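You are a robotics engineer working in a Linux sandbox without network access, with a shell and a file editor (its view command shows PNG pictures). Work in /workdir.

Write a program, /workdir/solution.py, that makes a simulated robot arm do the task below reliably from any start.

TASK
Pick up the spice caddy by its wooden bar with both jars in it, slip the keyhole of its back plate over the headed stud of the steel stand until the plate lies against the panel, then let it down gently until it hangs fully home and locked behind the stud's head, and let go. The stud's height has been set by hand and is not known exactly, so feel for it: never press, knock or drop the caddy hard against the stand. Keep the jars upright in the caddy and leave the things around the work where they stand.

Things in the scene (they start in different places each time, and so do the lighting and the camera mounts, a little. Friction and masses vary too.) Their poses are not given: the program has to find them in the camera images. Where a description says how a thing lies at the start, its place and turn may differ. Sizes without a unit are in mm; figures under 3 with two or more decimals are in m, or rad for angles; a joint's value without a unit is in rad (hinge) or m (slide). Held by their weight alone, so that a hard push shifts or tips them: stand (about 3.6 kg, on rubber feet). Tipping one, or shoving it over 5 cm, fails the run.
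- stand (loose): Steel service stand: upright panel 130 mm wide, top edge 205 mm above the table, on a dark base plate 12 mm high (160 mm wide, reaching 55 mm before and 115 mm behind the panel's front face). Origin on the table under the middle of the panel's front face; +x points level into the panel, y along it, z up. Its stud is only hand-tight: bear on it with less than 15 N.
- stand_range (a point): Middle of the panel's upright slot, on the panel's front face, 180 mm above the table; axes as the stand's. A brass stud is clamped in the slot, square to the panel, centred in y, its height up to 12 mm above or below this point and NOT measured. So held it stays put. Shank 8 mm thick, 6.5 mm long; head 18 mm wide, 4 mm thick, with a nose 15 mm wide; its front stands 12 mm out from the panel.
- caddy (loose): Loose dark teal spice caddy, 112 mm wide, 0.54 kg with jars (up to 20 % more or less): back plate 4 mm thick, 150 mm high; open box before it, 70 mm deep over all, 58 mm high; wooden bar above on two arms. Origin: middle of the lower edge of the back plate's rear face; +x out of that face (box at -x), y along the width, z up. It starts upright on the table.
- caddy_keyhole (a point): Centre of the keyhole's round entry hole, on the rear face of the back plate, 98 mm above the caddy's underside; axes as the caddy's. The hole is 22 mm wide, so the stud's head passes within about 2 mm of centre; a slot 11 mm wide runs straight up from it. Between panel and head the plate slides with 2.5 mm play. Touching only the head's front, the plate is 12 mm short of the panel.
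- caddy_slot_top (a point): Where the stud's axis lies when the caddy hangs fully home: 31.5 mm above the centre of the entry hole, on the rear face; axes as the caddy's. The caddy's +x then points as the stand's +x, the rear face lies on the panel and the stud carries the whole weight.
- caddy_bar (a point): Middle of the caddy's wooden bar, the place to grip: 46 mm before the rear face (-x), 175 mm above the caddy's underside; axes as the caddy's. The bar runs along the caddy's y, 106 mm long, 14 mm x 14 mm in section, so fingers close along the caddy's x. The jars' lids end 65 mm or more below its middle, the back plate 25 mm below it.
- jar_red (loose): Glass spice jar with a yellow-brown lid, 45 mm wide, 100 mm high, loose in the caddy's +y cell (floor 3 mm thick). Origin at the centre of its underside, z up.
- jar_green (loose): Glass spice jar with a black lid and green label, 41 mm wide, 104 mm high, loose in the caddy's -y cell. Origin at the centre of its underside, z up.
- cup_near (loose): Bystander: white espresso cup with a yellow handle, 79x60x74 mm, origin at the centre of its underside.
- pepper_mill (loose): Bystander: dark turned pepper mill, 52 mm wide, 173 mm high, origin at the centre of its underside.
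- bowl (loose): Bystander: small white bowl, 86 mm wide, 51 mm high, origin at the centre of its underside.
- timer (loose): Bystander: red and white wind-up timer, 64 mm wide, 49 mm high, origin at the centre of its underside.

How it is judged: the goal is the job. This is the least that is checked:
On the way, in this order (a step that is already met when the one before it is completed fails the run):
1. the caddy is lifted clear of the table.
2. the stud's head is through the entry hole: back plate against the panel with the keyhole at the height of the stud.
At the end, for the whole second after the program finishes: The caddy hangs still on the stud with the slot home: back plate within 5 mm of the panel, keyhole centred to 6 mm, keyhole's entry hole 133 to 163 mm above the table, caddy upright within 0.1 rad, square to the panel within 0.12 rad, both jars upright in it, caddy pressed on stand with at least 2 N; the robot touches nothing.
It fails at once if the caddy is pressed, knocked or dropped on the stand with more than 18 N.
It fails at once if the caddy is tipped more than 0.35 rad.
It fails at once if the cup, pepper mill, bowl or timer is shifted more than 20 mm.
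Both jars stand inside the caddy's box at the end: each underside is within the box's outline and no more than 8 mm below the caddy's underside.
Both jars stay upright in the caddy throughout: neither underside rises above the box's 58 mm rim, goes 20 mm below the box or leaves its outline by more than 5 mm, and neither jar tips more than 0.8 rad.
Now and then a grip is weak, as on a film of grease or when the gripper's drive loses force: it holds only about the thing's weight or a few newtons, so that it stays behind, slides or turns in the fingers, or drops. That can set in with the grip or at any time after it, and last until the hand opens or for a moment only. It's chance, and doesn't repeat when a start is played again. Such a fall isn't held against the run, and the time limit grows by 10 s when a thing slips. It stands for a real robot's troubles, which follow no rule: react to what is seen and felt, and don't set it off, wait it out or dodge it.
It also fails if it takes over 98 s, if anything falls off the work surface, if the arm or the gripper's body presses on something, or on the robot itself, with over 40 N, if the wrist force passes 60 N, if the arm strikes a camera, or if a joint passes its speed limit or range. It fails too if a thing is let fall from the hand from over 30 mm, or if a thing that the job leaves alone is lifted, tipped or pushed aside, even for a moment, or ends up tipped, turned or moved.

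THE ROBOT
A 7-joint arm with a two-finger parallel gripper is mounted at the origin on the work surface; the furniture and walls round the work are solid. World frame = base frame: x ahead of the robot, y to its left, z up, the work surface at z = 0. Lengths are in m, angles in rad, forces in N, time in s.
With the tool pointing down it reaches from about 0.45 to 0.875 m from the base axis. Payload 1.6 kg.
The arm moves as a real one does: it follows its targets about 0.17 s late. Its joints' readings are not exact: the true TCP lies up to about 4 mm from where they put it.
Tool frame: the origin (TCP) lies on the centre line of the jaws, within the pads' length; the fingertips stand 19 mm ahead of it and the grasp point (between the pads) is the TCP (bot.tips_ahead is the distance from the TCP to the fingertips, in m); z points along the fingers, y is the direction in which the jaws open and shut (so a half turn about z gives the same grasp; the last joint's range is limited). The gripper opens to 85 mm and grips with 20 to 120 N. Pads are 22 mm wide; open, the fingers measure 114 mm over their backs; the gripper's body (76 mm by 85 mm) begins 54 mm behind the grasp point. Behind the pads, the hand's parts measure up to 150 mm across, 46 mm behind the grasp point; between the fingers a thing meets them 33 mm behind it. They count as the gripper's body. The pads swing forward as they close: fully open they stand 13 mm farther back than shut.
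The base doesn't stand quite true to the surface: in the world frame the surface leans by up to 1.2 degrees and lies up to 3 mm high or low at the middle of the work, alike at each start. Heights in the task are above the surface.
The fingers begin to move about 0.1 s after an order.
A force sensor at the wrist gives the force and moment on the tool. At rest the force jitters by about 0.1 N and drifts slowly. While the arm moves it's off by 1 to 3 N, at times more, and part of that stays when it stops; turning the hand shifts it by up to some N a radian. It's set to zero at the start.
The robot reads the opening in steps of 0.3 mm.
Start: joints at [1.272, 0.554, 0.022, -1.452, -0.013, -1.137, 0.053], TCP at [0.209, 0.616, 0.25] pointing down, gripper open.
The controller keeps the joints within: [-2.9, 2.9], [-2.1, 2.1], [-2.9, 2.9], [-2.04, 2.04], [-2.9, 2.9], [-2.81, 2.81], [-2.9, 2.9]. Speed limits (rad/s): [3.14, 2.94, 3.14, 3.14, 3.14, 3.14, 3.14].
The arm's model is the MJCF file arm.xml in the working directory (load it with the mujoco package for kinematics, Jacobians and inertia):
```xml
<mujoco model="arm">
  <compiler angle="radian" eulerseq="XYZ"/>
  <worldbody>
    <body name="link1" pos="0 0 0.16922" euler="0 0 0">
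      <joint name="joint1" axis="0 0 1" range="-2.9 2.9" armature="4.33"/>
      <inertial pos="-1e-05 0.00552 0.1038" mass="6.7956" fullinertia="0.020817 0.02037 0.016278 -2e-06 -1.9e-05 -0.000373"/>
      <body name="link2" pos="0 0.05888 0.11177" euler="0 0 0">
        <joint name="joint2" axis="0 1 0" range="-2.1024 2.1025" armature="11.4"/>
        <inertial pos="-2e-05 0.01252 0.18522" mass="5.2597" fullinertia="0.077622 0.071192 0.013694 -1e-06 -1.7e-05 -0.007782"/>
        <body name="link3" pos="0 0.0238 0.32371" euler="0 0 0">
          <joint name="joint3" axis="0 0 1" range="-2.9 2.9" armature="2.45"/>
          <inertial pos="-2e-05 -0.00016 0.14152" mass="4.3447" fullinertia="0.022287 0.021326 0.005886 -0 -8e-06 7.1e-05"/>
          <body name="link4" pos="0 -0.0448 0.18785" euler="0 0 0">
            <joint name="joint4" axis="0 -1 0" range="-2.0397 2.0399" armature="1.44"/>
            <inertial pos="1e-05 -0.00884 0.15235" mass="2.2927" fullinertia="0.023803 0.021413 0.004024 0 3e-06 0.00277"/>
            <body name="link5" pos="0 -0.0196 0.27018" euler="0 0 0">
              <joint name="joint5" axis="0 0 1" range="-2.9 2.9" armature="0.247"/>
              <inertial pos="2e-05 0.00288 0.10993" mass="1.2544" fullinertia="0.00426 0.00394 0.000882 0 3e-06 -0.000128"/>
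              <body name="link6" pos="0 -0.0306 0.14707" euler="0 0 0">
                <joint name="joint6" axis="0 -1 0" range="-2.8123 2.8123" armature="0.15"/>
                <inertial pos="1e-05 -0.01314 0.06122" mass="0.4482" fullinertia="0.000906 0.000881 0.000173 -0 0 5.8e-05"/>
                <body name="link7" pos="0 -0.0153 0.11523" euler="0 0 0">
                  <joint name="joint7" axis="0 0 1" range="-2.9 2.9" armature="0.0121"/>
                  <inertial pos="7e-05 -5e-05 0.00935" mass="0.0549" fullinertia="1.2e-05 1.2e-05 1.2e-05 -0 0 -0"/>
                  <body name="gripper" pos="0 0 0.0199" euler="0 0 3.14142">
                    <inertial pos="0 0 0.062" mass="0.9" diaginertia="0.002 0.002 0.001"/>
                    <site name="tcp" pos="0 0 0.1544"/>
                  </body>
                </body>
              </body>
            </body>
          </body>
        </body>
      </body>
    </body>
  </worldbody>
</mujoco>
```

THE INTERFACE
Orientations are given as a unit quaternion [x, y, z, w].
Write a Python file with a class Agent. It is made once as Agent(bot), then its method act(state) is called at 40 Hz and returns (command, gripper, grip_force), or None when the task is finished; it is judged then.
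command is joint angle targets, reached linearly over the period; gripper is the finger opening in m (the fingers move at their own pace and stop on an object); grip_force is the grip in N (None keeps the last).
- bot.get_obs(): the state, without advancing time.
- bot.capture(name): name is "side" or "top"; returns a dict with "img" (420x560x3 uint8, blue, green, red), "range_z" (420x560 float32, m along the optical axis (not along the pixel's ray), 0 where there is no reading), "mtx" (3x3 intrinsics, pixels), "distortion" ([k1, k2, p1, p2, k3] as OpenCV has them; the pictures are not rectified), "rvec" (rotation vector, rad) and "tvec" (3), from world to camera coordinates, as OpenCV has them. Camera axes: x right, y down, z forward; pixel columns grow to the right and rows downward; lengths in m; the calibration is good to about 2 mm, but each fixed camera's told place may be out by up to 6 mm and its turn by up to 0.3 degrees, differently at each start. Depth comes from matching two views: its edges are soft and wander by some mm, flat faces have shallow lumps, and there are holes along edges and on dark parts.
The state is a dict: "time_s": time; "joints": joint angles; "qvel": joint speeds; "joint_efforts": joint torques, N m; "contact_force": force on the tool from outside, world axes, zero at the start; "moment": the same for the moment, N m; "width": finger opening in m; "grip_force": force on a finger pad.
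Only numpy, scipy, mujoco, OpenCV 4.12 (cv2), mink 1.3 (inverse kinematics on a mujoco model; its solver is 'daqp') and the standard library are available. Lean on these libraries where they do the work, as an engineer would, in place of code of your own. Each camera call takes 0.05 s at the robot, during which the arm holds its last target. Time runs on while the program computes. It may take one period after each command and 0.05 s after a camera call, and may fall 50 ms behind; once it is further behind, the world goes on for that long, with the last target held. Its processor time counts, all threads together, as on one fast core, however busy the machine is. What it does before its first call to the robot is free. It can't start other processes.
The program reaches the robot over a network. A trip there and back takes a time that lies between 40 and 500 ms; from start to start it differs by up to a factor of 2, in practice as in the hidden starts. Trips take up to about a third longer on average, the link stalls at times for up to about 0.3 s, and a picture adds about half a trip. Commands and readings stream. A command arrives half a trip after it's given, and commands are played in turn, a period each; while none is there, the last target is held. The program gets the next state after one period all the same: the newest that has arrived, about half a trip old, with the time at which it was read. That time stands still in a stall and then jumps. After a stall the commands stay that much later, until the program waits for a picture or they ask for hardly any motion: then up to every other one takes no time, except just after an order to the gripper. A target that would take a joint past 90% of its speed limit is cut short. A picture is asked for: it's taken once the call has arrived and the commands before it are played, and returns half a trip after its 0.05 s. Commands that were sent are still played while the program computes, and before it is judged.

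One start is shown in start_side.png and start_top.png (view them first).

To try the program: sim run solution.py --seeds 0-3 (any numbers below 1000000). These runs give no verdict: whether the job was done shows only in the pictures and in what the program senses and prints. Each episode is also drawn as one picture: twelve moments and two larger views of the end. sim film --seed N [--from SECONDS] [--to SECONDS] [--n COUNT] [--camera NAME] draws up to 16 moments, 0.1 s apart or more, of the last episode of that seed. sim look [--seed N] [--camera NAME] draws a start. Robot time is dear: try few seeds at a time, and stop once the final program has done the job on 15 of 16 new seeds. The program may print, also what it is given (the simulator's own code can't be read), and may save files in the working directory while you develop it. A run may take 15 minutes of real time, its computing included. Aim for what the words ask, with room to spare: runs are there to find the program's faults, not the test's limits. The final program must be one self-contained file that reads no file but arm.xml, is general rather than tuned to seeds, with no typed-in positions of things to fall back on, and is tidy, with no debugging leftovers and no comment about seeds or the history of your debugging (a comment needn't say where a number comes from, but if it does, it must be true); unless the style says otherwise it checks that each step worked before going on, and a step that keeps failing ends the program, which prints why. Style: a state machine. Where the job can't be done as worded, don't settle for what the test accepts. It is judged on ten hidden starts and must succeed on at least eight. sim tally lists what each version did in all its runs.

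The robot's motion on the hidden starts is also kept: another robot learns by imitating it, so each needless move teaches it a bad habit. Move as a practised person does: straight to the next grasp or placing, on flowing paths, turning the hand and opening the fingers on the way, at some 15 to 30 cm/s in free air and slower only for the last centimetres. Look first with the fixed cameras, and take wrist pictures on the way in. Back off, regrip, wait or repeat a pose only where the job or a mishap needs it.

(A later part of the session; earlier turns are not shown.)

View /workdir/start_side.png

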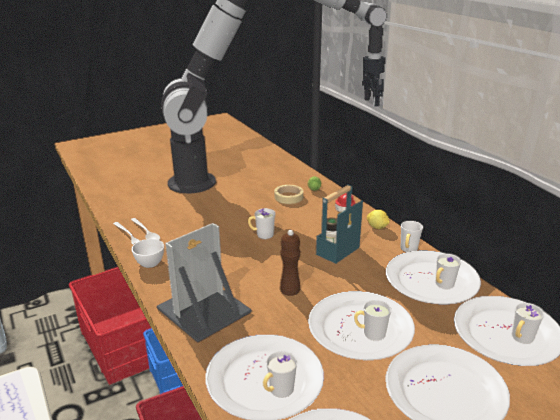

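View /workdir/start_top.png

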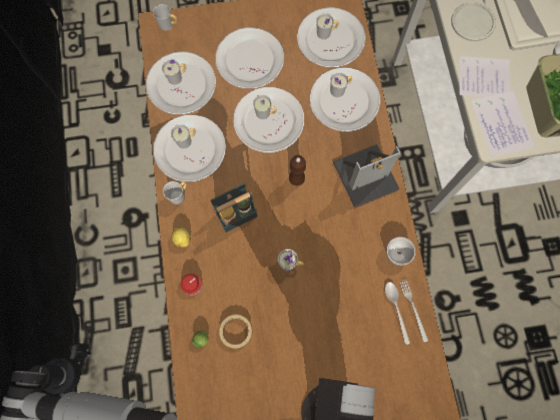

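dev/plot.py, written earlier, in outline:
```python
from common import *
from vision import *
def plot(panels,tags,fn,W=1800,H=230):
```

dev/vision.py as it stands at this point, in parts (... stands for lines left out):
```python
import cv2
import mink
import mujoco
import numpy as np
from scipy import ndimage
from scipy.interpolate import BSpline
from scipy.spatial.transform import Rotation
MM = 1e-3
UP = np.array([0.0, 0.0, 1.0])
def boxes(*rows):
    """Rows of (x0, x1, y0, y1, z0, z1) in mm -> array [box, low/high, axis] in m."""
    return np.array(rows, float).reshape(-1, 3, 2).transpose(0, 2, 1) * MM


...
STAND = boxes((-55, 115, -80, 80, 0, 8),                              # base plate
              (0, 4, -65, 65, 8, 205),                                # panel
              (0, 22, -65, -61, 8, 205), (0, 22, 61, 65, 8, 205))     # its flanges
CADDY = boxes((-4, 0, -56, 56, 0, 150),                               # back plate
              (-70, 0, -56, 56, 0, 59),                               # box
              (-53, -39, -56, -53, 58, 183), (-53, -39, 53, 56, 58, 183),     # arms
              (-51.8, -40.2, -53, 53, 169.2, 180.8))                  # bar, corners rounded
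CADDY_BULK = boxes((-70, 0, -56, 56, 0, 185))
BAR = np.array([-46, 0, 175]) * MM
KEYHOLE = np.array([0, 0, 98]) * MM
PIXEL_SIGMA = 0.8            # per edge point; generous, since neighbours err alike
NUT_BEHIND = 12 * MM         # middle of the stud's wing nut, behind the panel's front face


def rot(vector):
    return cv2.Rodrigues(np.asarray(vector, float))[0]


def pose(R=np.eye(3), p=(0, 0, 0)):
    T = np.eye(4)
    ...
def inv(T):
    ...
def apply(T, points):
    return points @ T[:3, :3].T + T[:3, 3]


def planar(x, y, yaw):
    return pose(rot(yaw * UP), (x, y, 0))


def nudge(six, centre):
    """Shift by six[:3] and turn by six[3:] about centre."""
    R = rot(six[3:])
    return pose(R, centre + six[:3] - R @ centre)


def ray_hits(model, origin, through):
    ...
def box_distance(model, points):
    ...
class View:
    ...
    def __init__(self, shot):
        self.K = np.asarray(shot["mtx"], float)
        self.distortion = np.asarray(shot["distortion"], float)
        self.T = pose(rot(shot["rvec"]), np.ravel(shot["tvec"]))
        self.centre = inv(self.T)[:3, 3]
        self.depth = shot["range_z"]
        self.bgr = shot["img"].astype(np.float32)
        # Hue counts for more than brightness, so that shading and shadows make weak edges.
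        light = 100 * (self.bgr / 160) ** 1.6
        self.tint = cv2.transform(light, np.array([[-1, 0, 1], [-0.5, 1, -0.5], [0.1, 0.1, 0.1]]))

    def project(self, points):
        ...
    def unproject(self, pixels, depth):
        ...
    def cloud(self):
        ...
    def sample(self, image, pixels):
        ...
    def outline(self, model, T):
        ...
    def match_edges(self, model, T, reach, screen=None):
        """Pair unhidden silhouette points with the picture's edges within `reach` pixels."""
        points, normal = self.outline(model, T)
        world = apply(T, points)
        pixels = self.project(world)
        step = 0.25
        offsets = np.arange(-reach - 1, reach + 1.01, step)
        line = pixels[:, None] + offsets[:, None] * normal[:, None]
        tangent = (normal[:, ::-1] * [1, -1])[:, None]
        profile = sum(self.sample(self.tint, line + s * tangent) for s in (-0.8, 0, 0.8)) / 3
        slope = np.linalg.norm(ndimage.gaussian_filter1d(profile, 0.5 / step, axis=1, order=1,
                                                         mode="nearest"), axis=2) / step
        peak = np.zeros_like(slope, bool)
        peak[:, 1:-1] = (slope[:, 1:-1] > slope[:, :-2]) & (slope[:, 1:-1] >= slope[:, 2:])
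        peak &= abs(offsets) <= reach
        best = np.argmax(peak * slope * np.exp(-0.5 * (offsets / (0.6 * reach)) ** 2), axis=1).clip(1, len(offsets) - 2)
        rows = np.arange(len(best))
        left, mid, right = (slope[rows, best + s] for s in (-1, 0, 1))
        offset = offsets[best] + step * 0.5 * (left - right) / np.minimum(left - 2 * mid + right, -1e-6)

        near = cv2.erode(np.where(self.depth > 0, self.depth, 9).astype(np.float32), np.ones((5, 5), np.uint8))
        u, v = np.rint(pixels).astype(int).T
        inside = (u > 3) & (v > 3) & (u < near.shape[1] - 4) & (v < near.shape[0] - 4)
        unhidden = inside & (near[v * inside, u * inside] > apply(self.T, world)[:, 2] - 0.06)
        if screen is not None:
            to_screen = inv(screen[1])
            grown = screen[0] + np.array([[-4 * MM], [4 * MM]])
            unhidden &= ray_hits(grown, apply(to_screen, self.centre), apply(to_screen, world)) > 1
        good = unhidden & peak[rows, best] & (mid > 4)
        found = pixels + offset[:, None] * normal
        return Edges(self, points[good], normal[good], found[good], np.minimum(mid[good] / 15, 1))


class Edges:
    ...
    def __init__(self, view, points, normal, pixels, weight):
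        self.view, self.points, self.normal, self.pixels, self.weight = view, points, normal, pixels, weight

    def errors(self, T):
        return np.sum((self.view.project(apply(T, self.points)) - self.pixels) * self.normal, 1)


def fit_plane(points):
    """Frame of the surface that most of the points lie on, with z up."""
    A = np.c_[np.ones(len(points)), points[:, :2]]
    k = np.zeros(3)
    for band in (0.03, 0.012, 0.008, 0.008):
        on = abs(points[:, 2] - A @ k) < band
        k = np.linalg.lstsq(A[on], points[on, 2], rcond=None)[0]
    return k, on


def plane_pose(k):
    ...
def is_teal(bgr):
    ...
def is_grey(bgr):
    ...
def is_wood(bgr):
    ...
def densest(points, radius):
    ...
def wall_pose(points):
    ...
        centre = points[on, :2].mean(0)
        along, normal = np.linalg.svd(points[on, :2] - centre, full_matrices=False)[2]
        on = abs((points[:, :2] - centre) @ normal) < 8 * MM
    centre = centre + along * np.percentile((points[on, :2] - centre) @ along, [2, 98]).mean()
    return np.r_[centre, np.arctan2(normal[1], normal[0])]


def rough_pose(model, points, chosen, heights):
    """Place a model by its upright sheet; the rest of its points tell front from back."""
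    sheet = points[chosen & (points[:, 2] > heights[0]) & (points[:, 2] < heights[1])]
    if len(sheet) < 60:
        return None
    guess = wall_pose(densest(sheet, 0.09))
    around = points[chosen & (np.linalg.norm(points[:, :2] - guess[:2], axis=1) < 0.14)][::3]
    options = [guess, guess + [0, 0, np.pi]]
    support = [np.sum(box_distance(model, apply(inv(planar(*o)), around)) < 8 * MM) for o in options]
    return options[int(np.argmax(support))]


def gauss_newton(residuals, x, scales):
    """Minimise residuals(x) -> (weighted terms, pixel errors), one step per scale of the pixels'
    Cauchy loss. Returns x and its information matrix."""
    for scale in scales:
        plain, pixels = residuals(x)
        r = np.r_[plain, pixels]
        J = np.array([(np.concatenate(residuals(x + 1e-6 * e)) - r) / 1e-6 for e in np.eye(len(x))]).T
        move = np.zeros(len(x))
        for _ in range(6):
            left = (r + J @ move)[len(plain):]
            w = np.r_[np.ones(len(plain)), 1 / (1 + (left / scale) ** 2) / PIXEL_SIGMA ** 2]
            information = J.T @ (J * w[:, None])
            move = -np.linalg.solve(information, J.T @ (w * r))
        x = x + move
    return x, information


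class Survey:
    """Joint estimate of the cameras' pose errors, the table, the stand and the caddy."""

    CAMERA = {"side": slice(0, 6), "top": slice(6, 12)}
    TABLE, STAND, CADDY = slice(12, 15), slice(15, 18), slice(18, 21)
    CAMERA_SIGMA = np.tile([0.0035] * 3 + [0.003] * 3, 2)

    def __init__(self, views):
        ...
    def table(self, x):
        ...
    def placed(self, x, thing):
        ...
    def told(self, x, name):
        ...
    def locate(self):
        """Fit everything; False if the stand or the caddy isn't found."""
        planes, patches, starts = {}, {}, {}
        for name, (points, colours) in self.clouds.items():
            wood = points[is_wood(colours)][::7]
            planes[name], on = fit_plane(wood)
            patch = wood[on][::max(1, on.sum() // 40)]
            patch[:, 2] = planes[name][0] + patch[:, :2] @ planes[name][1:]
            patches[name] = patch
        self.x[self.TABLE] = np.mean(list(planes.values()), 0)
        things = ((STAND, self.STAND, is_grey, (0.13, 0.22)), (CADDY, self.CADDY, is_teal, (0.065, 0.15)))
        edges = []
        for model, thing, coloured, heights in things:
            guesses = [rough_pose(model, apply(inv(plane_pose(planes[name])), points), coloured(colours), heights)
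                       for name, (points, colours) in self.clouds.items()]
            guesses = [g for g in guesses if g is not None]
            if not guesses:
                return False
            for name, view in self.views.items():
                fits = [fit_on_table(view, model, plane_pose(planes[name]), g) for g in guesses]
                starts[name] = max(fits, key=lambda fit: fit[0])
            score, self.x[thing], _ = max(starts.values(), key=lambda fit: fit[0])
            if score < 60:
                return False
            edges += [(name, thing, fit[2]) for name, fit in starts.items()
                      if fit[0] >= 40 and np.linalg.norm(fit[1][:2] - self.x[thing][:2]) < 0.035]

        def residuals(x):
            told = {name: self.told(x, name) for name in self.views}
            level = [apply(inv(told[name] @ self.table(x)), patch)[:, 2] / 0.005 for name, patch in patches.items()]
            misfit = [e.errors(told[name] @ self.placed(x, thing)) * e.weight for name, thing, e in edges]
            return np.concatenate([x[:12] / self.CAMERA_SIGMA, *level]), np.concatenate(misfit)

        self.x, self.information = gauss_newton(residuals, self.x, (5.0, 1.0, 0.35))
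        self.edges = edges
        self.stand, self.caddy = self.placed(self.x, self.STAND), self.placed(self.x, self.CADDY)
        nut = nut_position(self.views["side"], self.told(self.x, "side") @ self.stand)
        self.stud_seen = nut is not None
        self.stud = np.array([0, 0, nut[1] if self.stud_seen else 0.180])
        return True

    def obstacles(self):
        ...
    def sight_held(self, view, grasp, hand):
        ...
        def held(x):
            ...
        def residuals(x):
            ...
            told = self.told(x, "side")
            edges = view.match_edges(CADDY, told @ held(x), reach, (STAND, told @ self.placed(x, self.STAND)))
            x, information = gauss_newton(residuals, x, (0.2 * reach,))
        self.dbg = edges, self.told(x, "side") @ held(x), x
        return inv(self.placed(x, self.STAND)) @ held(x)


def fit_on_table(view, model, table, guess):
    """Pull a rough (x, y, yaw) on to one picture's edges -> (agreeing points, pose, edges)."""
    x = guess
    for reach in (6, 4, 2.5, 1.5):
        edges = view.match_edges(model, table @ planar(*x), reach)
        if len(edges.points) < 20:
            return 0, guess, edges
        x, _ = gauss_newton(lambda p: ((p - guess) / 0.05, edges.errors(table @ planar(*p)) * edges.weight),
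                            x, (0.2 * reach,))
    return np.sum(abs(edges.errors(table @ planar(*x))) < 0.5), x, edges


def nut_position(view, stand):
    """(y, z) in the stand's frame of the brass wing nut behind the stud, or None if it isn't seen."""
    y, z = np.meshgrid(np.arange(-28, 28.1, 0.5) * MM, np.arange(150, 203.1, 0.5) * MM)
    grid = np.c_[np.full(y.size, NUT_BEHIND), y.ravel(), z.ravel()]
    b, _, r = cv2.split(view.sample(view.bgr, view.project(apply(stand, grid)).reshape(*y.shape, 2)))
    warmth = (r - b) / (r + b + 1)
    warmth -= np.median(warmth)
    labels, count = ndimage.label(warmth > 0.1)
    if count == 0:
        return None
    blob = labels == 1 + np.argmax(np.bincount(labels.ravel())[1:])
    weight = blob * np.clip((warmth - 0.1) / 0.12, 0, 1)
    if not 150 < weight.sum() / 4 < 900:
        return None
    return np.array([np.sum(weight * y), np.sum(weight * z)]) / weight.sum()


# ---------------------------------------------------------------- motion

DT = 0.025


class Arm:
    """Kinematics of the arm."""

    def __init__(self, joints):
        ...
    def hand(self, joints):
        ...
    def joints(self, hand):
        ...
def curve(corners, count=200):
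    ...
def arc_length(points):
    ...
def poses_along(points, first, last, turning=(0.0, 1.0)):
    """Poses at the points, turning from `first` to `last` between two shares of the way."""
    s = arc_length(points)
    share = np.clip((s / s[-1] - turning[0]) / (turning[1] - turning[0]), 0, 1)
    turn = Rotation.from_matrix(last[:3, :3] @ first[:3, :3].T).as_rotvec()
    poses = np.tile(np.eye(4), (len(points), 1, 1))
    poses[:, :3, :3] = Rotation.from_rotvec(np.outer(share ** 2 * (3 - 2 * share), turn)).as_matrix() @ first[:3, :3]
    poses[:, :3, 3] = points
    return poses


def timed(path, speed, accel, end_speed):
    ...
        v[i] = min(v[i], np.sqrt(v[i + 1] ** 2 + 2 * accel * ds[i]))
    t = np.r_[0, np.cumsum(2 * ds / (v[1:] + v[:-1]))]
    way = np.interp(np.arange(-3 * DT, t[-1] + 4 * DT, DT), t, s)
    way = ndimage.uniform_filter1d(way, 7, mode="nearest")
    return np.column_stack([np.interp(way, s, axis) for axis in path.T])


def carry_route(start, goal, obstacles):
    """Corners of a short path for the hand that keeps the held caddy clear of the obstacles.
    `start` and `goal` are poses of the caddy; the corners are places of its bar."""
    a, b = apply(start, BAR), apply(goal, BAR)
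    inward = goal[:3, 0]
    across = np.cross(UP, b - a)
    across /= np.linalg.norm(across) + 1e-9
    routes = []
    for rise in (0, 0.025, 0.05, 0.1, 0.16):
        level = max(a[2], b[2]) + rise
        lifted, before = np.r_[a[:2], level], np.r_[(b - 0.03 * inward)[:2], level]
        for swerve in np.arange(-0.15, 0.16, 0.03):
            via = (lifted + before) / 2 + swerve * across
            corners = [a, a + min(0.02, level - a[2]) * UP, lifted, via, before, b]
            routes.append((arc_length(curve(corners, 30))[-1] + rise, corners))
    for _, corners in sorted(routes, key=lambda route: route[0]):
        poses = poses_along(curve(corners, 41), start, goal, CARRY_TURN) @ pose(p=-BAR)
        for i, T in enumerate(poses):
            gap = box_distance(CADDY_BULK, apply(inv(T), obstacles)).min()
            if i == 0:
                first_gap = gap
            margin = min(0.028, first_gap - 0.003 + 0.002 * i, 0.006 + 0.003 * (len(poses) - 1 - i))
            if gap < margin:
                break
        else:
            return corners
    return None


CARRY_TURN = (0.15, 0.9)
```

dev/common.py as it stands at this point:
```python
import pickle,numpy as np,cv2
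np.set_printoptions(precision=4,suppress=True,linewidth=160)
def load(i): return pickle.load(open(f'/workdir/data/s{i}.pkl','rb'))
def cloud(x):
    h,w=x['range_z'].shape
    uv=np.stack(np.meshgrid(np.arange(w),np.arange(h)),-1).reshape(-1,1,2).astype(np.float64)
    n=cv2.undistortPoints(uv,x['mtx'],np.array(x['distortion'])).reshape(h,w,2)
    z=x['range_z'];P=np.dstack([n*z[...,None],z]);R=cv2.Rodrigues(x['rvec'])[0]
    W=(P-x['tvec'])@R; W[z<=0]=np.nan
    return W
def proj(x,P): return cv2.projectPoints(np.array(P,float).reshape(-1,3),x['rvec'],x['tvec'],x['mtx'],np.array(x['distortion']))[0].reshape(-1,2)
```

```bash
cd /workdir; cat > solution.py <<'E'
"""Hang the spice caddy on the stand's stud.

Box models of the stand and the caddy are fitted to the edges in both fixed cameras. The wing nut
behind the panel hints at the stud's height. A second side picture, with the caddy held before the
panel, lines the keyhole up; the rest is done by feel.

    survey > reach > grip > carry > sight > enter (<> seek) > lower > release > done

Mishaps lead to back_out (entry failed), set_down (caddy sits badly in the hand) or find (caddy lost).
"""
from collections import Counter, deque

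import cv2
import mink
import mujoco
import numpy as np
from scipy import ndimage
from scipy.interpolate import BSpline
from scipy.spatial.transform import Rotation

MM = 1e-3
DT = 0.025
UP = np.array([0.0, 0.0, 1.0])


def boxes(*rows):
    """Rows of (x0, x1, y0, y1, z0, z1) in mm -> array [box, low/high, axis] in m."""
    return np.array(rows, float).reshape(-1, 3, 2).transpose(0, 2, 1) * MM


# Shapes as the cameras see them, each in its own frame.
STAND = boxes((-55, 115, -80, 80, 0, 8),                                  # base plate
              (0, 4, -65, 65, 8, 205),                                    # panel
              (0, 22, -65, -61, 8, 205), (0, 22, 61, 65, 8, 205))         # its flanges
CADDY = boxes((-4, 0, -56, 56, 0, 150),                                   # back plate
              (-70, 0, -56, 56, 0, 59),                                   # box
              (-53, -39, -56, -53, 58, 183), (-53, -39, 53, 56, 58, 183),  # arms
              (-51.8, -40.2, -53, 53, 169.2, 180.8))                      # bar, corners rounded
CADDY_BULK = boxes((-70, 0, -56, 56, 0, 185))
BAR = np.array([-46, 0, 175]) * MM
KEYHOLE = np.array([0, 0, 98]) * MM
SLOT_LENGTH = 31.5 * MM
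STUD_LENGTH = 12 * MM
STUD_RANGE = (168 * MM, 192 * MM)
NUT_OFFSET = np.array([12, 0, 2.7]) * MM   # from the stud's foot to the middle of the nut's image

PIXEL_SIGMA = 0.8       # per edge point; generous, since neighbours err alike
# Expected errors of the caddy's pose (shift, then turn about the bar, in its own axes).
FIRM = np.array([3.5 * MM, 2 * MM, 1.5 * MM, 0.01, 0.008, 0.005])
SLIPPED = np.array([4 * MM, 6 * MM, 15 * MM, 0.15, 0.04, 0.01])
FALLEN = np.array([30 * MM, 30 * MM, 3 * MM, 0.02, 0.05, 0.3])

GRIP_FORCE = 70.0
GRIP_DEPTH = 5 * MM     # TCP below the bar's middle
NEAREST = 0.42          # least distance of the TCP from the base axis on a detour
SIGHT_GAP = 30 * MM     # plate to panel for the second picture
CREEP_GAP = 18 * MM     # plate to panel from where the stud may be met
LEAN = 0.008            # plate's top towards the panel, so that it touches near the stud
PRESS = 2.0             # force that keeps the plate on the stud's nose or the panel
CARRY_TURN = (0.15, 0.9)


# ---------------------------------------------------------------- geometry

E
python - <<'E'
s=open('/workdir/dev/vision.py').read()
a=s.index('def rot(');b=s.index('class Survey')
body=s[a:b]
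body=body.replace('''def nudge(six, centre):''','''def turn_vector(T):
    return Rotation.from_matrix(T[:3, :3]).as_rotvec()


def nudge(six, centre):''')
body=body.replace('''    """Frame of the surface that most of the points lie on, with z up."""''','''    """Coefficients of z = k0 + k1 x + k2 y for most of the points, and which those are."""''')
body=body.replace('''        """Pair unhidden silhouette points with the picture's edges within `reach` pixels."""''','''        """Pair silhouette points with the picture's edges within `reach` pixels. Points behind
        something nearer, or behind `screen` (a model and its pose), are left out."""''')
body=body.replace('''        near = cv2.erode(np.where(self.depth > 0, self.depth, 9).astype(np.float32), np.ones((5, 5), np.uint8))
''','''        near = self.nearest
''').replace('''        self.bgr = shot''','''        known = np.where(self.depth > 0, self.depth, 9).astype(np.float32)
        self.nearest = cv2.erode(known, np.ones((5, 5), np.uint8))
        self.bgr = shot''')
a=s.index('def fit_on_table');b=s.index('# ---------------------------------------------------------------- motion')
fits=s[a:b].replace('''"""(y, z) in the stand's frame of the brass wing nut behind the stud, or None if it isn't seen."""''','''"""The stud's height going by the brass wing nut behind the panel, or None if that isn't seen."""''').replace('nut_position','stud_height').replace('NUT_BEHIND','NUT_OFFSET[0]').replace("return np.array([np.sum(weight * y), np.sum(weight * z)]) / weight.sum()","return np.clip(np.average(z, weights=weight) - NUT_OFFSET[2], *STUD_RANGE)").replace("np.arange(150, 203.1","np.arange(150, 204.1")
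a=s.index('class Arm');b=s.index('def carry_route')
motion=s[a:b].replace("Rotation.from_matrix(last[:3, :3] @ first[:3, :3].T).as_rotvec()","turn_vector(last @ inv(first))")
survey='''class Scene:
    """The table, the stand and the cameras' pose errors, fitted together with the standing caddy."""

    CAMERA = {"side": slice(0, 6), "top": slice(6, 12)}
    TABLE_AT, STAND_AT, CADDY_AT = slice(12, 15), slice(15, 18), slice(18, 21)
    CAMERA_SIGMA = np.tile([3.5 * MM] * 3 + [0.003] * 3, 2)

    def __init__(self, views):
        clouds = {name: view.cloud() for name, view in views.items()}
        x = np.zeros(21)
        tables, patches = {}, {}
        for name, (points, colours) in clouds.items():
            wood = points[is_wood(colours)][::7]
            k, on = fit_plane(wood)
            patches[name] = wood[on][::max(1, on.sum() // 40)]
            patches[name][:, 2] = k[0] + patches[name][:, :2] @ k[1:]
            tables[name] = plane_pose(k)
            x[self.TABLE_AT] += k / len(views)

        edges = []
        for label, model, at, coloured, heights in (("stand", STAND, self.STAND_AT, is_grey, PANEL_HEIGHTS),
                                                    ("caddy", CADDY, self.CADDY_AT, is_teal, PLATE_HEIGHTS)):
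            guesses = [guess for name, (points, colours) in clouds.items()
                       for guess in rough_poses(model, apply(inv(tables[name]), points[coloured(colours)]), heights)]
            if not guesses:
                raise NotSeen(f"the {label} isn't in the pictures")
            fits = {name: max((fit_on_table(view, model, tables[name], guess) for guess in guesses),
                              key=lambda fit: fit[0]) for name, view in views.items()}
            agreeing, x[at], _ = max(fits.values(), key=lambda fit: fit[0])
            if agreeing < 60:
                raise NotSeen(f"nothing in the pictures has the {label}'s outline")
            edges += [(name, at, found) for name, (agreeing, place, found) in fits.items()
                      if agreeing >= 40 and np.linalg.norm(place[:2] - x[at][:2]) < 0.035]

        def told(x):
            return {name: nudge(x[self.CAMERA[name]], view.centre) for name, view in views.items()}

        def residuals(x):
            errors, table = told(x), plane_pose(x[self.TABLE_AT])
            level = [apply(inv(errors[name] @ table), patch)[:, 2] / 0.005 for name, patch in patches.items()]
            misfit = [e.errors(errors[name] @ table @ planar(*x[at])) * e.weight for name, at, e in edges]
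            return np.concatenate([x[:12] / self.CAMERA_SIGMA, *level]), np.concatenate(misfit)

        x, _ = gauss_newton(residuals, x, (5.0, 1.0, 0.35))
        self.told = told(x)     # from the world to the world as each camera's told pose has it
        self.table = plane_pose(x[self.TABLE_AT])
        self.stand = self.table @ planar(*x[self.STAND_AT])
        self.caddy_start = self.table @ planar(*x[self.CADDY_AT])
        height = stud_height(views["side"], self.told["side"] @ self.stand)
        self.stud_hinted = height is not None
        self.stud = self.stand @ pose(p=UP * (height if self.stud_hinted else np.mean(STUD_RANGE)))

        points = np.vstack([apply(inv(self.told[name]), points) for name, (points, _) in clouds.items()])
        points = points[apply(inv(self.table), points)[:, 2] > 0.02]
        points = points[box_distance(CADDY_BULK, apply(inv(self.caddy_start), points)) > 0.022]
        _, first, count = np.unique(np.floor(points / 0.012).astype(int), axis=0,
                                    return_index=True, return_counts=True)
        self.obstacles = points[first[count >= 4]]

    def fit_caddy(self, views, expected, sigma, start=np.zeros(6)):
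        """Pull an expected pose of the caddy on to the pictures' edges."""
        def seen(name, x):
            return self.told[name] @ expected @ nudge(x, BAR)

        def residuals(x):
            return x / sigma, np.concatenate([e.errors(seen(name, x)) * e.weight for name, e in edges.items()])

        x = start
        for reach in (6, 4, 2.5, 1.5, 1.5):
            edges = {name: view.match_edges(CADDY, seen(name, x), reach, (STAND, self.told[name] @ self.stand))
                     for name, view in views.items()}
            x, information = gauss_newton(residuals, x, (0.2 * reach,))
        errors = np.concatenate([e.errors(seen(name, x)) for name, e in edges.items()])
        return Sighting(expected @ nudge(x, BAR), x, np.linalg.inv(information), errors)

    def held_caddy(self, side, expected, sigma):
        """The caddy near where the hand should have it; looks wider if it seems to have slipped."""
        views = {"side": side}
        close = self.fit_caddy(views, expected, sigma)
        if close.sound and np.all(abs(close.offset) < 3 * sigma):
            return close
        wide = [self.fit_caddy(views, expected, SLIPPED, np.array([0, 0, -drop, roll, 0, 0]))
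                for drop in (0, 10 * MM, 20 * MM) for roll in (0, -0.15, 0.15)]
        best = max([close] + wide, key=lambda sighting: sighting.agreeing)
        return best if best.sound else None

    def loose_caddy(self, views, last):
        """The caddy standing on the table or on the stand's base, after it was last at pose `last`."""
        below = inv(self.table) @ last
        guesses = [np.r_[below[:2, 3], np.arctan2(below[1, 0], below[0, 0])]]
        for name, view in views.items():
            points, colours = view.cloud()
            points = apply(inv(self.told[name] @ self.table), points[is_teal(colours)])
            guesses += rough_poses(CADDY, points, PLATE_HEIGHTS)
        rests = (np.eye(4), pose(p=12 * MM * UP), nudge(np.array([0, 0, 0, 0, -0.2, 0]), np.array([-0.07, 0, 0])))
        sightings = []
        for guess in guesses:
            standing = self.table @ planar(*guess)
            by_stand = box_distance(STAND, apply(inv(self.stand), standing[None, :3, 3]))[0] < 0.03
            sightings += [self.fit_caddy(views, standing @ rest, FALLEN) for rest in rests[:3 if by_stand else 1]]
        best = max(sightings, key=lambda sighting: sighting.agreeing)
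        return best.pose if best.sound and best.agreeing >= 80 else None

    def is_home(self, sighting):
        """Whether a sighting has the slot's top on the stud."""
        if sighting is None or not sighting.sound:
            return False
        slot_top = apply(inv(self.stud) @ sighting.pose, KEYHOLE + SLOT_LENGTH * UP)
        return bool(np.all(abs(slot_top) < np.array([9, 6, 7]) * MM))

    def sees_it_hanging(self, side):
        hanging = self.stud @ pose(p=-KEYHOLE - SLOT_LENGTH * UP)
        return self.is_home(self.fit_caddy({"side": side}, hanging, np.r_[[2 * MM] * 3, 0.02, 0.02, 0.02]))


class Sighting:
    """A fitted pose of the caddy, its offset from the expected one and that offset's covariance."""

    def __init__(self, pose, offset, covariance, errors):
        self.pose, self.offset, self.covariance = pose, offset, covariance
        self.agreeing = int(np.sum(abs(errors) < 0.5))
        self.sound = self.agreeing >= max(40, 0.65 * len(errors))


class NotSeen(Exception):
    """The pictures don't show a thing the job needs."""


'''
a=body.index('def rough_pose');b=body.index('def gauss_newton')
body=body[:a]+'''def rough_poses(model, points, heights):
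    """Place a model by its upright sheet; the rest of its points tell front from back.
    Returns a list with one (x, y, yaw), or an empty one."""
    sheet = points[(points[:, 2] > heights[0]) & (points[:, 2] < heights[1])]
    if len(sheet) < 60:
        return []
    sheet = densest(sheet, 0.09)
    if len(sheet) < 60:
        return []
    guess = wall_pose(sheet)
    around = points[np.linalg.norm(points[:, :2] - guess[:2], axis=1) < 0.14][::3]
    return [max((guess, guess + [0, 0, np.pi]),
                key=lambda p: np.sum(box_distance(model, apply(inv(planar(*p)), around)) < 8 * MM))]


'''+body[b:]
body=body.replace('def fit_plane','# ---------------------------------------------------------------- finding things\n\ndef fit_plane')
head=open('/workdir/solution.py').read().replace("\nPIXEL_SIGMA","PANEL_HEIGHTS = (0.13, 0.22)               # where little but the panel is grey\nPLATE_HEIGHTS = (0.065, 0.15)              # where little but the back plate is teal\n\nPIXEL_SIGMA")
open('/workdir/solution.py','w').write(head+body+fits+survey+'# ---------------------------------------------------------------- motion\n\n'+motion)
E
cat >> solution.py <<'E'
def clearance(caddy, obstacles):
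    return box_distance(CADDY_BULK, apply(inv(caddy), obstacles)).min()


def carry_route(start, goal, obstacles):
    """Corners of a short path for the bar that keeps the caddy clear of the obstacles, from one
    pose of the caddy to the one before the panel; None if there is none."""
    a, b = apply(start, BAR), apply(goal, BAR)
    inward = goal[:3, 0]
    if np.linalg.norm((b - a)[:2]) < 0.06:
        # It stands at the foot of the panel: draw it out from under the stud as it rises.
        return [a, a + 0.012 * UP, np.r_[b[:2], a[2] + 0.015] - 0.005 * inward, b]
    across = np.cross(UP, b - a)
    across /= np.linalg.norm(across)
    nearest = min(NEAREST, np.hypot(*a[:2]) - 0.01, np.hypot(*b[:2]) - 0.01)
    routes = []
    for rise in (0, 0.025, 0.05, 0.1, 0.16):
        level = max(a[2], b[2]) + rise
        lifted, before = np.r_[a[:2], level], np.r_[(b - 0.025 * inward)[:2], level]
        for swerve in np.arange(-0.15, 0.16, 0.03):
            corners = [a, a + 0.02 * UP, lifted, (lifted + before) / 2 + swerve * across, before, b]
            path = curve(corners, 41)
            if np.hypot(*path[:, :2].T).min() >= nearest:
                routes.append((arc_length(path)[-1] + rise, corners, path))
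    # Near both ends the caddy is only asked to keep the room it has there.
    steps = np.arange(41)
    margins = np.minimum(0.025, np.minimum(clearance(start, obstacles) - 0.004 + 0.002 * steps,
                                           clearance(goal, obstacles) - 0.004 + 0.002 * steps[::-1]))
    for _, corners, path in sorted(routes, key=lambda route: route[0]):
        poses = poses_along(path, start, goal, CARRY_TURN) @ pose(p=-BAR)
        if all(clearance(T, obstacles) >= margin for T, margin in zip(poses, margins)):
            return corners
    return None


def beyond(value, band):
    """What is left of a value outside a dead band."""
    return value - np.clip(value, -band, band)


# ---------------------------------------------------------------- the state machine

class Lost(Exception):
    """The caddy has left the fingers."""


class GiveUp(Exception):
    """The job can't be finished."""


class Agent:
    """Each state is a generator that yields once a period and returns the next state.

    At the stand, `aim` is where the keyhole is sent and `keyhole()` where it is, both from the
    stud's foot in the stand's axes.
    """

    TRIES = {"survey": 3, "reach": 5, "grip": 6, "sight": 6, "find": 5, "lower": 4}

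    def __init__(self, bot):
        self.bot = bot
        state = bot.get_obs()
        self.arm = Arm(state["joints"])
        self.start = self.target = self.arm.hand(state["joints"])
        self.opening, self.grip_force = state["width"], GRIP_FORCE
        self.readings = deque(maxlen=3)
        self.time, self.stale = -1.0, 0
        self.holding = False
        self.machine = self.run()

    def act(self, state):
        self.read(state)
        try:
            next(self.machine)
        except StopIteration:
            return None
        return self.arm.joints(self.target), self.opening, self.grip_force

    def run(self):
        visits = Counter()
        state, self.trouble = self.survey, ""
        try:
            while state is not None:
                self.state = state.__name__
                visits[self.state] += 1
                if visits[self.state] > self.TRIES.get(self.state, np.inf):
                    raise GiveUp(f"'{self.state}' keeps failing; last trouble: {self.trouble}")
                try:
                    state = yield from state()
                except Lost:
                    state = self.mishap("the caddy slipped out of the fingers", self.find)
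            print("done: the caddy hangs on the stud")
        except GiveUp as reason:
            print(f"giving up: {reason}")

    def mishap(self, trouble, next_state):
        self.trouble = trouble
        print(f"{self.time:.1f} s, {self.state}: {trouble}")
        return next_state

    # ---- senses

    def read(self, state):
        self.stale = self.stale + 1 if state["time_s"] == self.time else 0
        if not self.stale:
            self.readings.append(np.r_[state["contact_force"], state["moment"]])
        self.time, self.width, self.pad_force = state["time_s"], state["width"], state["grip_force"]
        self.hand = self.arm.hand(state["joints"])
        self.wrench = np.mean(self.readings, axis=0)

    def look(self, *names):
        views = {name: View(self.bot.capture(name)) for name in names}
        self.read(self.bot.get_obs())
        return views

    def keyhole(self):
        return apply(inv(self.scene.stud) @ self.hand @ self.in_hand, KEYHOLE)

    def felt(self):
        """Force of the stand on the caddy (stand's axes) and its moment about the upright through the keyhole."""
        force, moment = (self.wrench - self.free_wrench).reshape(2, 3) @ self.scene.stud[:3, :3]
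        return force, moment[2] + BAR[0] * force[1]

    def dropped(self):
        return self.holding and self.width < 9 * MM

    # ---- moves

    def tick(self):
        yield
        if self.dropped():
            raise Lost

    def wait(self, seconds):
        for _ in range(round(seconds / DT)):
            yield from self.tick()

    def move(self, corners, goal, speed=0.28, accel=0.7, end_speed=0.05, turning=(0.0, 0.85), until=None):
        """Lead the hand along a rounded path from its target through `corners` to the pose `goal`.
        Brakes early, and returns True, once `until()` holds."""
        path = curve([self.target[:3, 3], *corners, goal[:3, 3]])
        if arc_length(path)[-1] < 0.2 * MM:
            return False
        poses = poses_along(timed(path, speed, accel, end_speed), self.target, goal, turning)
        for i, self.target in enumerate(poses):
            yield
            if until is not None and until():
                return True
            if self.dropped():
                for ahead in (1, 2, 3, 3, 4, 4):
                    self.target = poses[min(i + ahead, len(poses) - 1)]
                    yield
                raise Lost
        return False

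    def hand_for(self, aim):
        """The hand's pose that puts the keyhole at `aim`, with the plate square to the panel."""
        return self.scene.stud @ pose(rot([0, LEAN, self.yaw]), aim) @ pose(p=-KEYHOLE) @ inv(self.in_hand)

    def creep(self, velocity):
        """Move the aim on for one period, unless the link has stalled and nothing can be felt."""
        if self.stale < 3:
            self.aim = self.aim + DT * np.asarray(velocity)
        self.target = self.hand_for(self.aim)
        yield from self.tick()

    @staticmethod
    def giving_way(force, band=1.0):
        """Speed along the panel with which the caddy follows the stud's sideways push."""
        return np.clip(0.8 * MM * beyond(force, band), -3 * MM, 3 * MM) * [0, 1, 1]

    @staticmethod
    def pressing(force):
        """Speed towards the panel that brings the pressure to PRESS."""
        return np.array([np.clip(0.35 * MM * (PRESS + force[0]), -3 * MM, MM), 0, 0])

    def rise_clear(self):
        """Open the fingers and lift them off the bar."""
        self.holding, self.opening = False, 38 * MM
        for _ in range(60):
            yield
            if self.width > 24 * MM:
                break
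        yield from self.move([], pose(p=0.06 * UP) @ self.target, speed=0.2, end_speed=0.2)

    # ---- states

    def survey(self):
        try:
            self.scene = Scene(self.look("side", "top"))
        except NotSeen as reason:
            yield
            return self.mishap(str(reason), self.survey)
        self.caddy = self.scene.caddy_start
        return self.reach

    def reach(self):
        """Swing over everything on the table and come down on the bar."""
        x, y, up = self.caddy[:3, :3].T
        side = 1 if x @ self.target[:3, 1] > -0.5 else -1
        grasp = pose(np.c_[side * y, side * x, -up], apply(self.caddy, BAR - GRIP_DEPTH * UP))
        here, bar = self.target[:3, 3], grasp[:3, 3]
        corners = [bar + 0.02 * up]
        if np.linalg.norm((bar - here)[:2]) > 0.05:
            over = bar + 0.115 * up
            middle = np.r_[(here + bar)[:2] / 2, over[2]]
            middle[:2] *= max(1, 0.55 * min(1, np.linalg.norm(bar - here) / 0.6) / np.hypot(*middle[:2]))
            corners = [middle, over] + corners
        else:
            corners = [bar + up * max(0.04, (here - bar) @ up)] + corners
        by_panel = np.linalg.norm((bar - self.scene.stud[:3, 3])[:2]) < 0.1
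        self.opening = (36 if by_panel else 50) * MM
        self.empty_wrench = self.wrench
        if (yield from self.move(corners, grasp, end_speed=0.04,
                                 until=lambda: np.linalg.norm((self.wrench - self.empty_wrench)[:3]) > 10)):
            self.target = self.hand
            yield from self.rise_clear()
            return self.mishap("the fingers met something on the way to the bar", self.find)
        return self.grip

    def grip(self):
        yield from self.wait(0.1)
        self.opening = 0.0
        yield from self.wait(0.2)
        self.empty_wrench = self.wrench
        self.before_panel = self.scene.stud @ pose(rot([0, LEAN, 0]), (-SIGHT_GAP, 0, 0)) @ pose(p=-KEYHOLE)
        self.route = carry_route(self.caddy, self.before_panel, self.scene.obstacles)
        if self.route is None:
            raise GiveUp("there is no clear way to carry the caddy to the stand")
        for _ in range(60):
            yield
            if self.pad_force > 0.7 * self.grip_force:
                break
        if not 10 * MM < self.width < 18 * MM:
            yield from self.rise_clear()
            return self.mishap(f"the fingers closed to {self.width / MM:.0f} mm, not on the bar", self.find)
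        if self.pad_force < 0.5 * self.grip_force:
            self.opening = 30 * MM
            yield from self.wait(0.6)
            return self.mishap("the grip is weak", self.grip)
        # The pads centre and square the bar; along it and in height it stays where it stood.
        turn = self.target[:3, :3].T @ self.caddy[:3, :3]
        bar = apply(inv(self.hand) @ self.caddy, BAR) * [1, 0, 1]
        self.gripped = self.in_hand = pose(turn, bar - turn @ BAR)
        self.sigma, self.holding, self.search_wide = FIRM, True, not self.scene.stud_hinted
        return self.carry

    def carry(self):
        offset = self.target[:3, 3] - self.route[0]
        yield from self.move([corner + offset for corner in self.route[1:-1]], self.before_panel @ inv(self.in_hand),
                             speed=0.24, accel=0.55, turning=CARRY_TURN)
        return self.sight

    def sight(self):
        """See where the held caddy is against the stand, and bring the keyhole close before the stud."""
        yield from self.wait(0.25)
        side = self.look("side")["side"]
        seen = self.scene.held_caddy(side, self.hand @ self.in_hand, self.sigma)
        hand = self.hand
        yield from self.wait(0.075)
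        if seen is None:
            return self.mishap("the caddy isn't seen where the hand should have it", self.set_down)
        self.in_hand, self.covariance = inv(hand) @ seen.pose, seen.covariance
        slip = inv(self.gripped) @ self.in_hand
        if apply(slip, BAR)[2] - BAR[2] < -13 * MM or np.linalg.norm(turn_vector(slip)) > 0.15:
            return self.mishap("the caddy has slid or turned far in the fingers", self.set_down)
        self.free_wrench = self.wrench
        self.weight = self.empty_wrench[2] - self.wrench[2]
        if not 2 < self.weight < 9:
            return self.mishap(f"the hand feels a load of {self.weight:.1f} N, not the caddy's weight", self.set_down)
        self.weight = np.clip(self.weight, 4.3, 6.3)
        self.aim, self.yaw, self.sweep = np.array([-CREEP_GAP, 0, 0]), 0.0, None
        yield from self.move([], self.hand_for(self.aim), speed=0.04, accel=0.2, end_speed=0.012)
        return self.enter

    def enter(self):
        """Creep towards the panel, letting the stud's nose guide the hole, until something stops the plate."""
        while self.aim[0] < 10 * MM:
            force, _ = self.felt()
            at = self.keyhole()
            if at[0] < 1.5 * MM - CREEP_GAP and abs(force[0]) < 1.5:
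                self.free_wrench = self.free_wrench + 0.1 * (self.wrench - self.free_wrench)
            if -force[0] > PRESS:
                self.aim[0] = at[0]
                return self.lower if at[0] > -0.55 * STUD_LENGTH else self.seek
            speed = 4.5 * MM * np.clip(2 - np.linalg.norm(force[1:]) / 2.5, 0, 1)
            yield from self.creep([speed, 0, 0] + self.giving_way(force))
        return self.mishap("the panel isn't felt where it was seen", self.back_out)

    def seek(self):
        """The plate is on the stud's nose: slide it lightly until the nose finds the hole."""
        if self.sweep is None:
            self.plan_sweep()
        depth = self.keyhole()[0]
        for period in range(round(45 / DT)):
            force, _ = self.felt()
            if period > 16 and (-force[0] < 0.3 * PRESS or self.keyhole()[0] > depth + 2.5 * MM):
                return self.enter
            way = self.sweep[0] - self.aim * [0, 1, 1]
            if np.linalg.norm(way) < 0.3 * MM:
                self.sweep.popleft()
                if not self.sweep:
                    break
                continue
            # A sideways push beyond friction means that the nose has caught the hole's rim.
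            guided = self.giving_way(force, 0.8 - 0.5 * min(force[0], 0))
            along = 0 if guided.any() else 4 * MM * way / np.linalg.norm(way)
            yield from self.creep(self.pressing(force) + guided + along)
        self.search_wide = True
        return self.mishap("the hole wasn't found by feel", self.back_out)

    def plan_sweep(self):
        """One picture is vague along its line of sight. The touch on the nose settles that, which
        gives a better place for the hole; upright strokes around it follow."""
        self.touched(self.keyhole()[0], -STUD_LENGTH + 0.8 * MM)
        span = 15 if self.search_wide else 6
        strokes = [(0, 0), (0, span), (0, -span), (4.5, -span), (4.5, span), (-4.5, span), (-4.5, -span)]
        self.sweep = deque(np.array([0, y, z]) * MM for y, z in strokes)

    def touched(self, believed, actual):
        """Correct the caddy's place in the hand by a touch at a known distance from the panel."""
        shift = self.covariance[:3, 0] / (self.covariance[0, 0] + (0.5 * MM) ** 2) * (actual - believed)
        self.in_hand = self.in_hand @ pose(p=shift)
        self.aim = self.aim + shift
        self.sigma = np.r_[MM, FIRM[1:]]

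    def lower(self):
        """Slide the plate down the panel until the stud carries the caddy."""
        self.entry = self.keyhole()
        for _ in range(round(20 / DT)):
            force, twist = self.felt()
            at = self.keyhole()
            carried = force[2] + 0.3 * min(force[0], 0)
            if carried > 0.7 * self.weight:
                self.aim[2] = at[2]
                break
            travel = self.entry[2] - self.aim[2]
            if travel > SLOT_LENGTH + 11 * MM:
                self.touched(self.entry[0], -STUD_LENGTH)
                return self.mishap("no stud was felt at the slot's top", self.back_out)
            speed = np.interp(travel, np.array([0, 3, 9, 12, 24, 28]) * MM, np.array([2, 4.5, 4.5, 7, 7, 3]) * MM)
            if carried > 1.5:
                speed = min(speed, 1.2 * MM)
            self.yaw = np.clip(self.yaw + DT * 0.08 * beyond(twist, 0.03), -0.05, 0.05)
            yield from self.creep(self.pressing(force) + self.giving_way(force, 0.7) * [0, 1, 0] - speed * UP)
        else:
            return self.mishap("the caddy doesn't come down", self.back_out)
        if abs(self.entry[2] - at[2] - SLOT_LENGTH) < 5.5 * MM:
            return self.release
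        # Borne too early or too late: it has either snagged or slid in the fingers.
        yield from self.wait(0.2)
        if self.scene.sees_it_hanging(self.look("side")["side"]):
            return self.release
        return self.mishap("the caddy snagged on the way down", self.back_out)

    def release(self):
        yield from self.rise_clear()
        if not self.scene.sees_it_hanging(self.look("side")["side"]):
            return self.mishap("the caddy isn't seen hanging after it was let go", self.find)
        return None

    def back_out(self):
        """Undo an entry: up to the hole's height, if it was left, and straight off the stud."""
        on_nose = self.keyhole()[0] < -0.55 * STUD_LENGTH
        goals = [np.array([-SIGHT_GAP, *self.aim[1:]])] if on_nose else [
            np.array([self.aim[0] - 0.5 * MM, *self.entry[1:]]), np.array([-SIGHT_GAP, *self.entry[1:]])]
        for goal in goals:
            axis = int(np.argmax(abs(goal - self.aim)))
            direction = np.sign(goal[axis] - self.aim[axis]) * np.eye(3)[axis]
            while (goal - self.aim) @ direction > 0:
                force, _ = self.felt()
                if -force @ direction > 5:
                    if axis == 0:
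                        self.aim[0] = self.keyhole()[0]
                        return self.mishap("the stud's head is behind the plate after all", self.enter)
                    break
                speed = 25 * MM if self.aim[0] < -CREEP_GAP or on_nose else 5 * MM
                yield from self.creep(speed * direction + self.giving_way(force) * (1 - abs(direction)))
        yield from self.move([], self.hand_for([-SIGHT_GAP, 0, 0]), speed=0.08, accel=0.3)
        return self.sight

    def set_down(self):
        """Stand the caddy on the nearest free spot back along its way, to take a new grip."""
        scene, held = self.scene, self.target @ self.in_hand
        path = curve(self.route, 41)
        spots = poses_along(path, self.caddy, self.before_panel, CARRY_TURN) @ pose(p=-BAR)
        for index in range(len(spots) - 1, -1, -1):
            spot = scene.table @ planar(*ground_plan(inv(scene.table) @ spots[index]))
            off_base = clearance(spot, apply(scene.stand, BASE_RIM)) > 0.015
            if off_base and clearance(spot, scene.obstacles) > 0.025:
                break
        else:
            index, spot = 0, scene.caddy_start
        offset = self.target[:3, 3] - apply(held, BAR)
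        back = [point + offset for point in path[:max(index, 20):-4][1:]]
        above = pose(p=0.025 * UP) @ spot @ inv(self.in_hand)
        over = np.r_[above[:2, 3], max(path[max(index, 20), 2], above[2, 3] + 0.02)]
        yield from self.move(back + [over], above, speed=0.18, accel=0.45)
        free = self.wrench[2]
        yield from self.move([], pose(p=-0.035 * UP) @ above, speed=0.01, accel=0.2,
                             until=lambda: self.wrench[2] - free > 3.5)
        self.target = self.hand
        yield from self.rise_clear()
        return self.find

    def find(self):
        """Look for the caddy after it has left the hand; the arm steps aside only if it hides it."""
        last = self.hand @ self.in_hand if self.holding else self.caddy
        self.holding, self.opening = False, 38 * MM
        yield from self.wait(0.4)
        views = self.look("side")
        at_stand = np.linalg.norm((last[:3, 3] - self.scene.stud[:3, 3])[:2]) < 0.04
        if at_stand and self.scene.sees_it_hanging(views["side"]):
            return self.release
        caddy = None if at_stand else self.scene.loose_caddy(views, last)
        if caddy is None:
            here = self.target[:3, 3]
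            high = np.r_[here[:2], max(here[2], 0.29)]
            swing = pose(rot(UP * (-0.6 if here[1] > 0.05 else 0.7)))
            aside = pose(self.target[:3, :3], apply(swing, high))
            yield from self.move([high, (high + aside[:3, 3]) * [0.53, 0.53, 0.5]], aside, end_speed=0.2)
            caddy = self.scene.loose_caddy(self.look("side", "top"), last)
        if caddy is None:
            raise GiveUp("the caddy isn't seen standing upright anywhere")
        self.caddy = caddy
        return self.reach
E
python - <<'E'
s=open('/workdir/solution.py').read()
s=s.replace('''def turn_vector''','''def ground_plan(T):
    return np.r_[T[:2, 3], np.arctan2(T[1, 0], T[0, 0])]


def turn_vector''')
s=s.replace('''        below = inv(self.table) @ last
        guesses = [np.r_[below[:2, 3], np.arctan2(below[1, 0], below[0, 0])]]
''','''        guesses = [ground_plan(inv(self.table) @ last)]
''')
s=s.replace('''            off_base = clearance(spot, apply(scene.stand, BASE_RIM)) > 0.015
            if off_base and clearance(spot, scene.obstacles) > 0.025:''','''            if clearance(spot, scene.obstacles) > 0.025:''')
s=s.replace('''        self.obstacles = points[first[count >= 4]]
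''','''        base_plate = np.mgrid[-55:116:17, -80:81:16, 12:13].reshape(3, -1).T * MM
        self.obstacles = np.vstack([points[first[count >= 4]], apply(self.stand, base_plate)])
''')
s=s.replace("self.start = self.target =","self.target =")
s=s.replace('''        self.target = self.hand
        yield from self.rise_clear()
        return self.find
''','''        self.target, self.caddy = self.hand, spot
        yield from self.rise_clear()
        return self.find
''')
open('/workdir/solution.py','w').write(s)
E
cat > dev/tail.py <<'E'

import pickle,os
_Base=Agent
class Agent(_Base):
    def __init__(s,bot):
        super().__init__(bot);s.log=[];s.shots=[];s.last=None;s.inj={}
    def look(s,*names):
        raw={n:s.bot.capture(n) for n in names};s.read(s.bot.get_obs())
        s.shots.append((s.state,raw,s.hand,getattr(s,'in_hand',None)))
        return {n:View(r) for n,r in raw.items()}
    def act(s,st):
        r=super().act(st)
        r=inject(s,r)
        at=hasattr(s,'aim') and hasattr(s,'free_wrench')
        e=dict(st,tag=s.state,target=s.target,hand=s.hand,aim=s.aim.copy() if at else np.zeros(3),key=s.keyhole() if at else np.zeros(3),felt=s.felt() if at else (np.zeros(3),0),yaw=getattr(s,'yaw',0))
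        s.log.append(e)
        if s.state!=s.last:
            print('%.1f %s'%(s.time,s.state),np.round(e['key']*1e3,1) if s.state in('seek','lower','release','back_out') else '','yaw %.3f'%s.yaw if s.state=='release' else '',end=' | ');s.last=s.state
        if r is None:
            pk=lambda t:max([np.linalg.norm(l['felt'][0]) for l in s.log if l['tag']==t and l['width']<.016]+[0])
            print('\npeaks',{t:round(float(pk(t)),1) for t in('enter','seek','lower','release','back_out')},'stud %.1f'%(1e3*(inv(s.scene.stand)@s.scene.stud)[2,3]),'W %.1f'%getattr(s,'weight',0),'minpad %.0f'%min([l['grip_force'] for l in s.log if l['tag'] in('carry','sight','enter','lower')]+[99]))
            fn='/workdir/data/run_%d.pkl'%len(os.listdir('/workdir/data'));pickle.dump((s.log,s.shots),open(fn,'wb'));print(fn)
        return r
_hc=Scene.held_caddy
def hc(self,side,expected,sigma):
    r=_hc(self,side,expected,sigma)
    if r is not None: print('[off',np.round(r.offset*1e3,1),'sd',np.round(np.sqrt(np.diag(r.covariance))[:3]*1e3,1),r.agreeing,']',end=' ')
    return r
Scene.held_caddy=hc
_ih=Scene.is_home
def ih(self,g):
    print('[home',np.round(1e3*apply(inv(self.stud)@g.pose,KEYHOLE+SLOT_LENGTH*UP),1),np.round(turn_vector(inv(self.stud)@g.pose),3),g.agreeing,g.sound,']');return _ih(self,g)
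Scene.is_home=ih
def inject(s,r): return r
E
cat > dev/go.sh <<'E'
#!/bin/bash
# usage: go.sh seeds [injection file]
cd /workdir; cat solution.py dev/tail.py $2 > dev/logged.py; sim run dev/logged.py --seeds $1
E
chmod +x dev/go.sh
cat > dev/pl.py <<'E'
import sys;sys.path.insert(0,'/workdir')
from plot import *
log,sh=pickle.load(open(sys.argv[1],'rb'))
L=log if len(sys.argv)>2 else log[[l['tag'] for l in log].index('enter'):max(i for i,l in enumerate(log) if l['width']<.016)]
if len(sys.argv)>2: P=[('xyz',[l['hand'][:3,3] for l in L]),('F',[l['contact_force'] for l in L]),('M',[l['moment'] for l in L]),('w',[l['width']*1e3 for l in L]),('pad',[l['grip_force'] for l in L])]
else: P=[('pos',[np.r_[l['key'],l['aim']]*1e3 for l in L]),('lead',[(l['aim']-l['key'])*1e3 for l in L]),('F',[l['felt'][0] for l in L]),('M',[np.r_[l['moment'][:2],l['felt'][1]] for l in L]),('yaw',[l['yaw'] for l in L])]
plot(P,[l['tag'] for l in L],'dev/a.png');print(len(L)/40)
E
cat > dev/t5.py <<'E'
import sys;sys.path.insert(0,'/workdir')
from common import *
from solution import *
for i in range(6):
    d=load(i);V={c:View(d[c+'0']) for c in('side','top')};S=Scene(V)
    r=carry_route(S.caddy_start,S.stud@pose(p=-KEYHOLE-[.03,0,0]),S.obstacles)
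    l=S.loose_caddy({'side':V['side']},pose(p=(.05,.05,.1))@S.caddy_start)
    print(S.stud[:3,3],r[2],r[3],None if l is None else (inv(S.caddy_start)@l)[:3,3],S.sees_it_hanging(V['side']))
E
python dev/t5.py && dev/go.sh 0-2
```

```text
[0.5499 0.1451 0.1834] [ 0.5738 -0.2071  0.3102] [ 0.4262 -0.0391  0.3102] [-0.0001 -0.0001 -0.0003] False
[ 0.6411 -0.1851  0.1765] [0.6167 0.2474 0.253 ] [0.5203 0.0243 0.253 ] [ 0.0027 -0.0008  0.0015] False
[0.5627 0.2197 0.1858] [ 0.642  -0.1224  0.2873] [0.4426 0.0136 0.2873] [ 0.0004 -0.0002 -0.0002] False
[ 0.6248 -0.2064  0.1845] [0.5814 0.2191 0.286 ] [0.5225 0.0062 0.286 ] [ 0.0092 -0.0039  0.0021] False
[0.5394 0.175  0.1892] [ 0.4734 -0.1359  0.2908] [0.4273 0.0315 0.2908] None False
[ 0.4769 -0.2369  0.1776] [0.6078 0.2123 0.4141] [ 0.492  -0.0058  0.4141] [ 0.0067 -0.0019  0.0022] False
seed 0: ran (24.36 s, 0.23 s of it while the program computed)
  peaks (forces smoothed over 0.04 s; joint_speed as a share of its limit): {'wrist_N': 8.44, 'joint_speed': 0.3}
  printed:
    0.5 reach   | 5.2 grip   | 5.8 carry   | 8.9 sight   | [off [-3.9 -1.2  1.5 -5.3 -0.6  0.2] sd [2.4 0.7 1. ] 136 ] 10.4 enter   | 14.1 lower [-3.6 -0.1 -0.2]  | 21.4 release [ -3.6   0.1 -32. ] yaw -0.003 | [home [-0.7 -1.1  1.2] [ 0.001 -0.001  0.   ] 95 True ]
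    done: the caddy hangs on the stud
    
    peaks {'enter': 1.9, 'seek': 0.0, 'lower': 7.8, 'release': 12.1, 'back_out': 0.0} stud 180.4 W 5.0 minpad 68
    /workdir/data/run_8.pkl
seed 1: ran (26.09 s, 0.22 s of it while the program computed)
  peaks (forces smoothed over 0.04 s; joint_speed as a share of its limit): {'wrist_N': 7.87, 'joint_speed': 0.28}
  printed:
    0.6 reach   | 4.0 grip   | 4.7 carry   | 7.8 sight   | [off [-3.5  1.2  1.1  4.8 -2.2  1.3] sd [1.5 1.1 1. ] 167 ] 9.4 enter   | 12.1 seek [-10.9   1.8  -1.8]  | 13.0 enter   | 15.9 lower [-0.9  0.3  0.8]  | 23.2 release [ -1.1  -0.2 -31.1] yaw -0.005 | [home [-0.9 -1.7  1.7] [ 0.004 -0.015 -0.003] 133 True ]
    done: the caddy hangs on the stud
    
    peaks {'enter': 2.3, 'seek': 6.1, 'lower': 6.6, 'release': 10.6, 'back_out': 0.0} stud 176.4 W 5.4 minpad 68
    /workdir/data/run_10.pkl
seed 2: ran (24.79 s, 0.27 s of it while the program computed)
  peaks (forces smoothed over 0.04 s; joint_speed as a share of its limit): {'wrist_N': 8.19, 'joint_speed': 0.19}
  printed:
    0.6 reach   | 5.2 grip   | 5.9 carry   | 9.0 sight   | [off [-0.3  0.   0.3  0.9 -0.4 -0.4] sd [2.2 0.9 1. ] 156 ] 10.6 enter   | 14.4 lower [-3.4 -0.3 -0.2]  | 21.8 release [ -4.1   0.5 -32. ] yaw -0.007 | [home [-0.1 -0.5  1.7] [ 0.001 -0.011 -0.001] 114 True ]
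    done: the caddy hangs on the stud
    
    peaks {'enter': 2.0, 'seek': 0.0, 'lower': 6.3, 'release': 12.5, 'back_out': 0.0} stud 183.1 W 5.1 minpad 68
    /workdir/data/run_9.pkl
seed 0 drawn, picture: /workdir/pics/film_10_0.png
seed 1 drawn, picture: /workdir/pics/film_10_1.png
seed 2 drawn, picture: /workdir/pics/film_10_2.png
3 run
```

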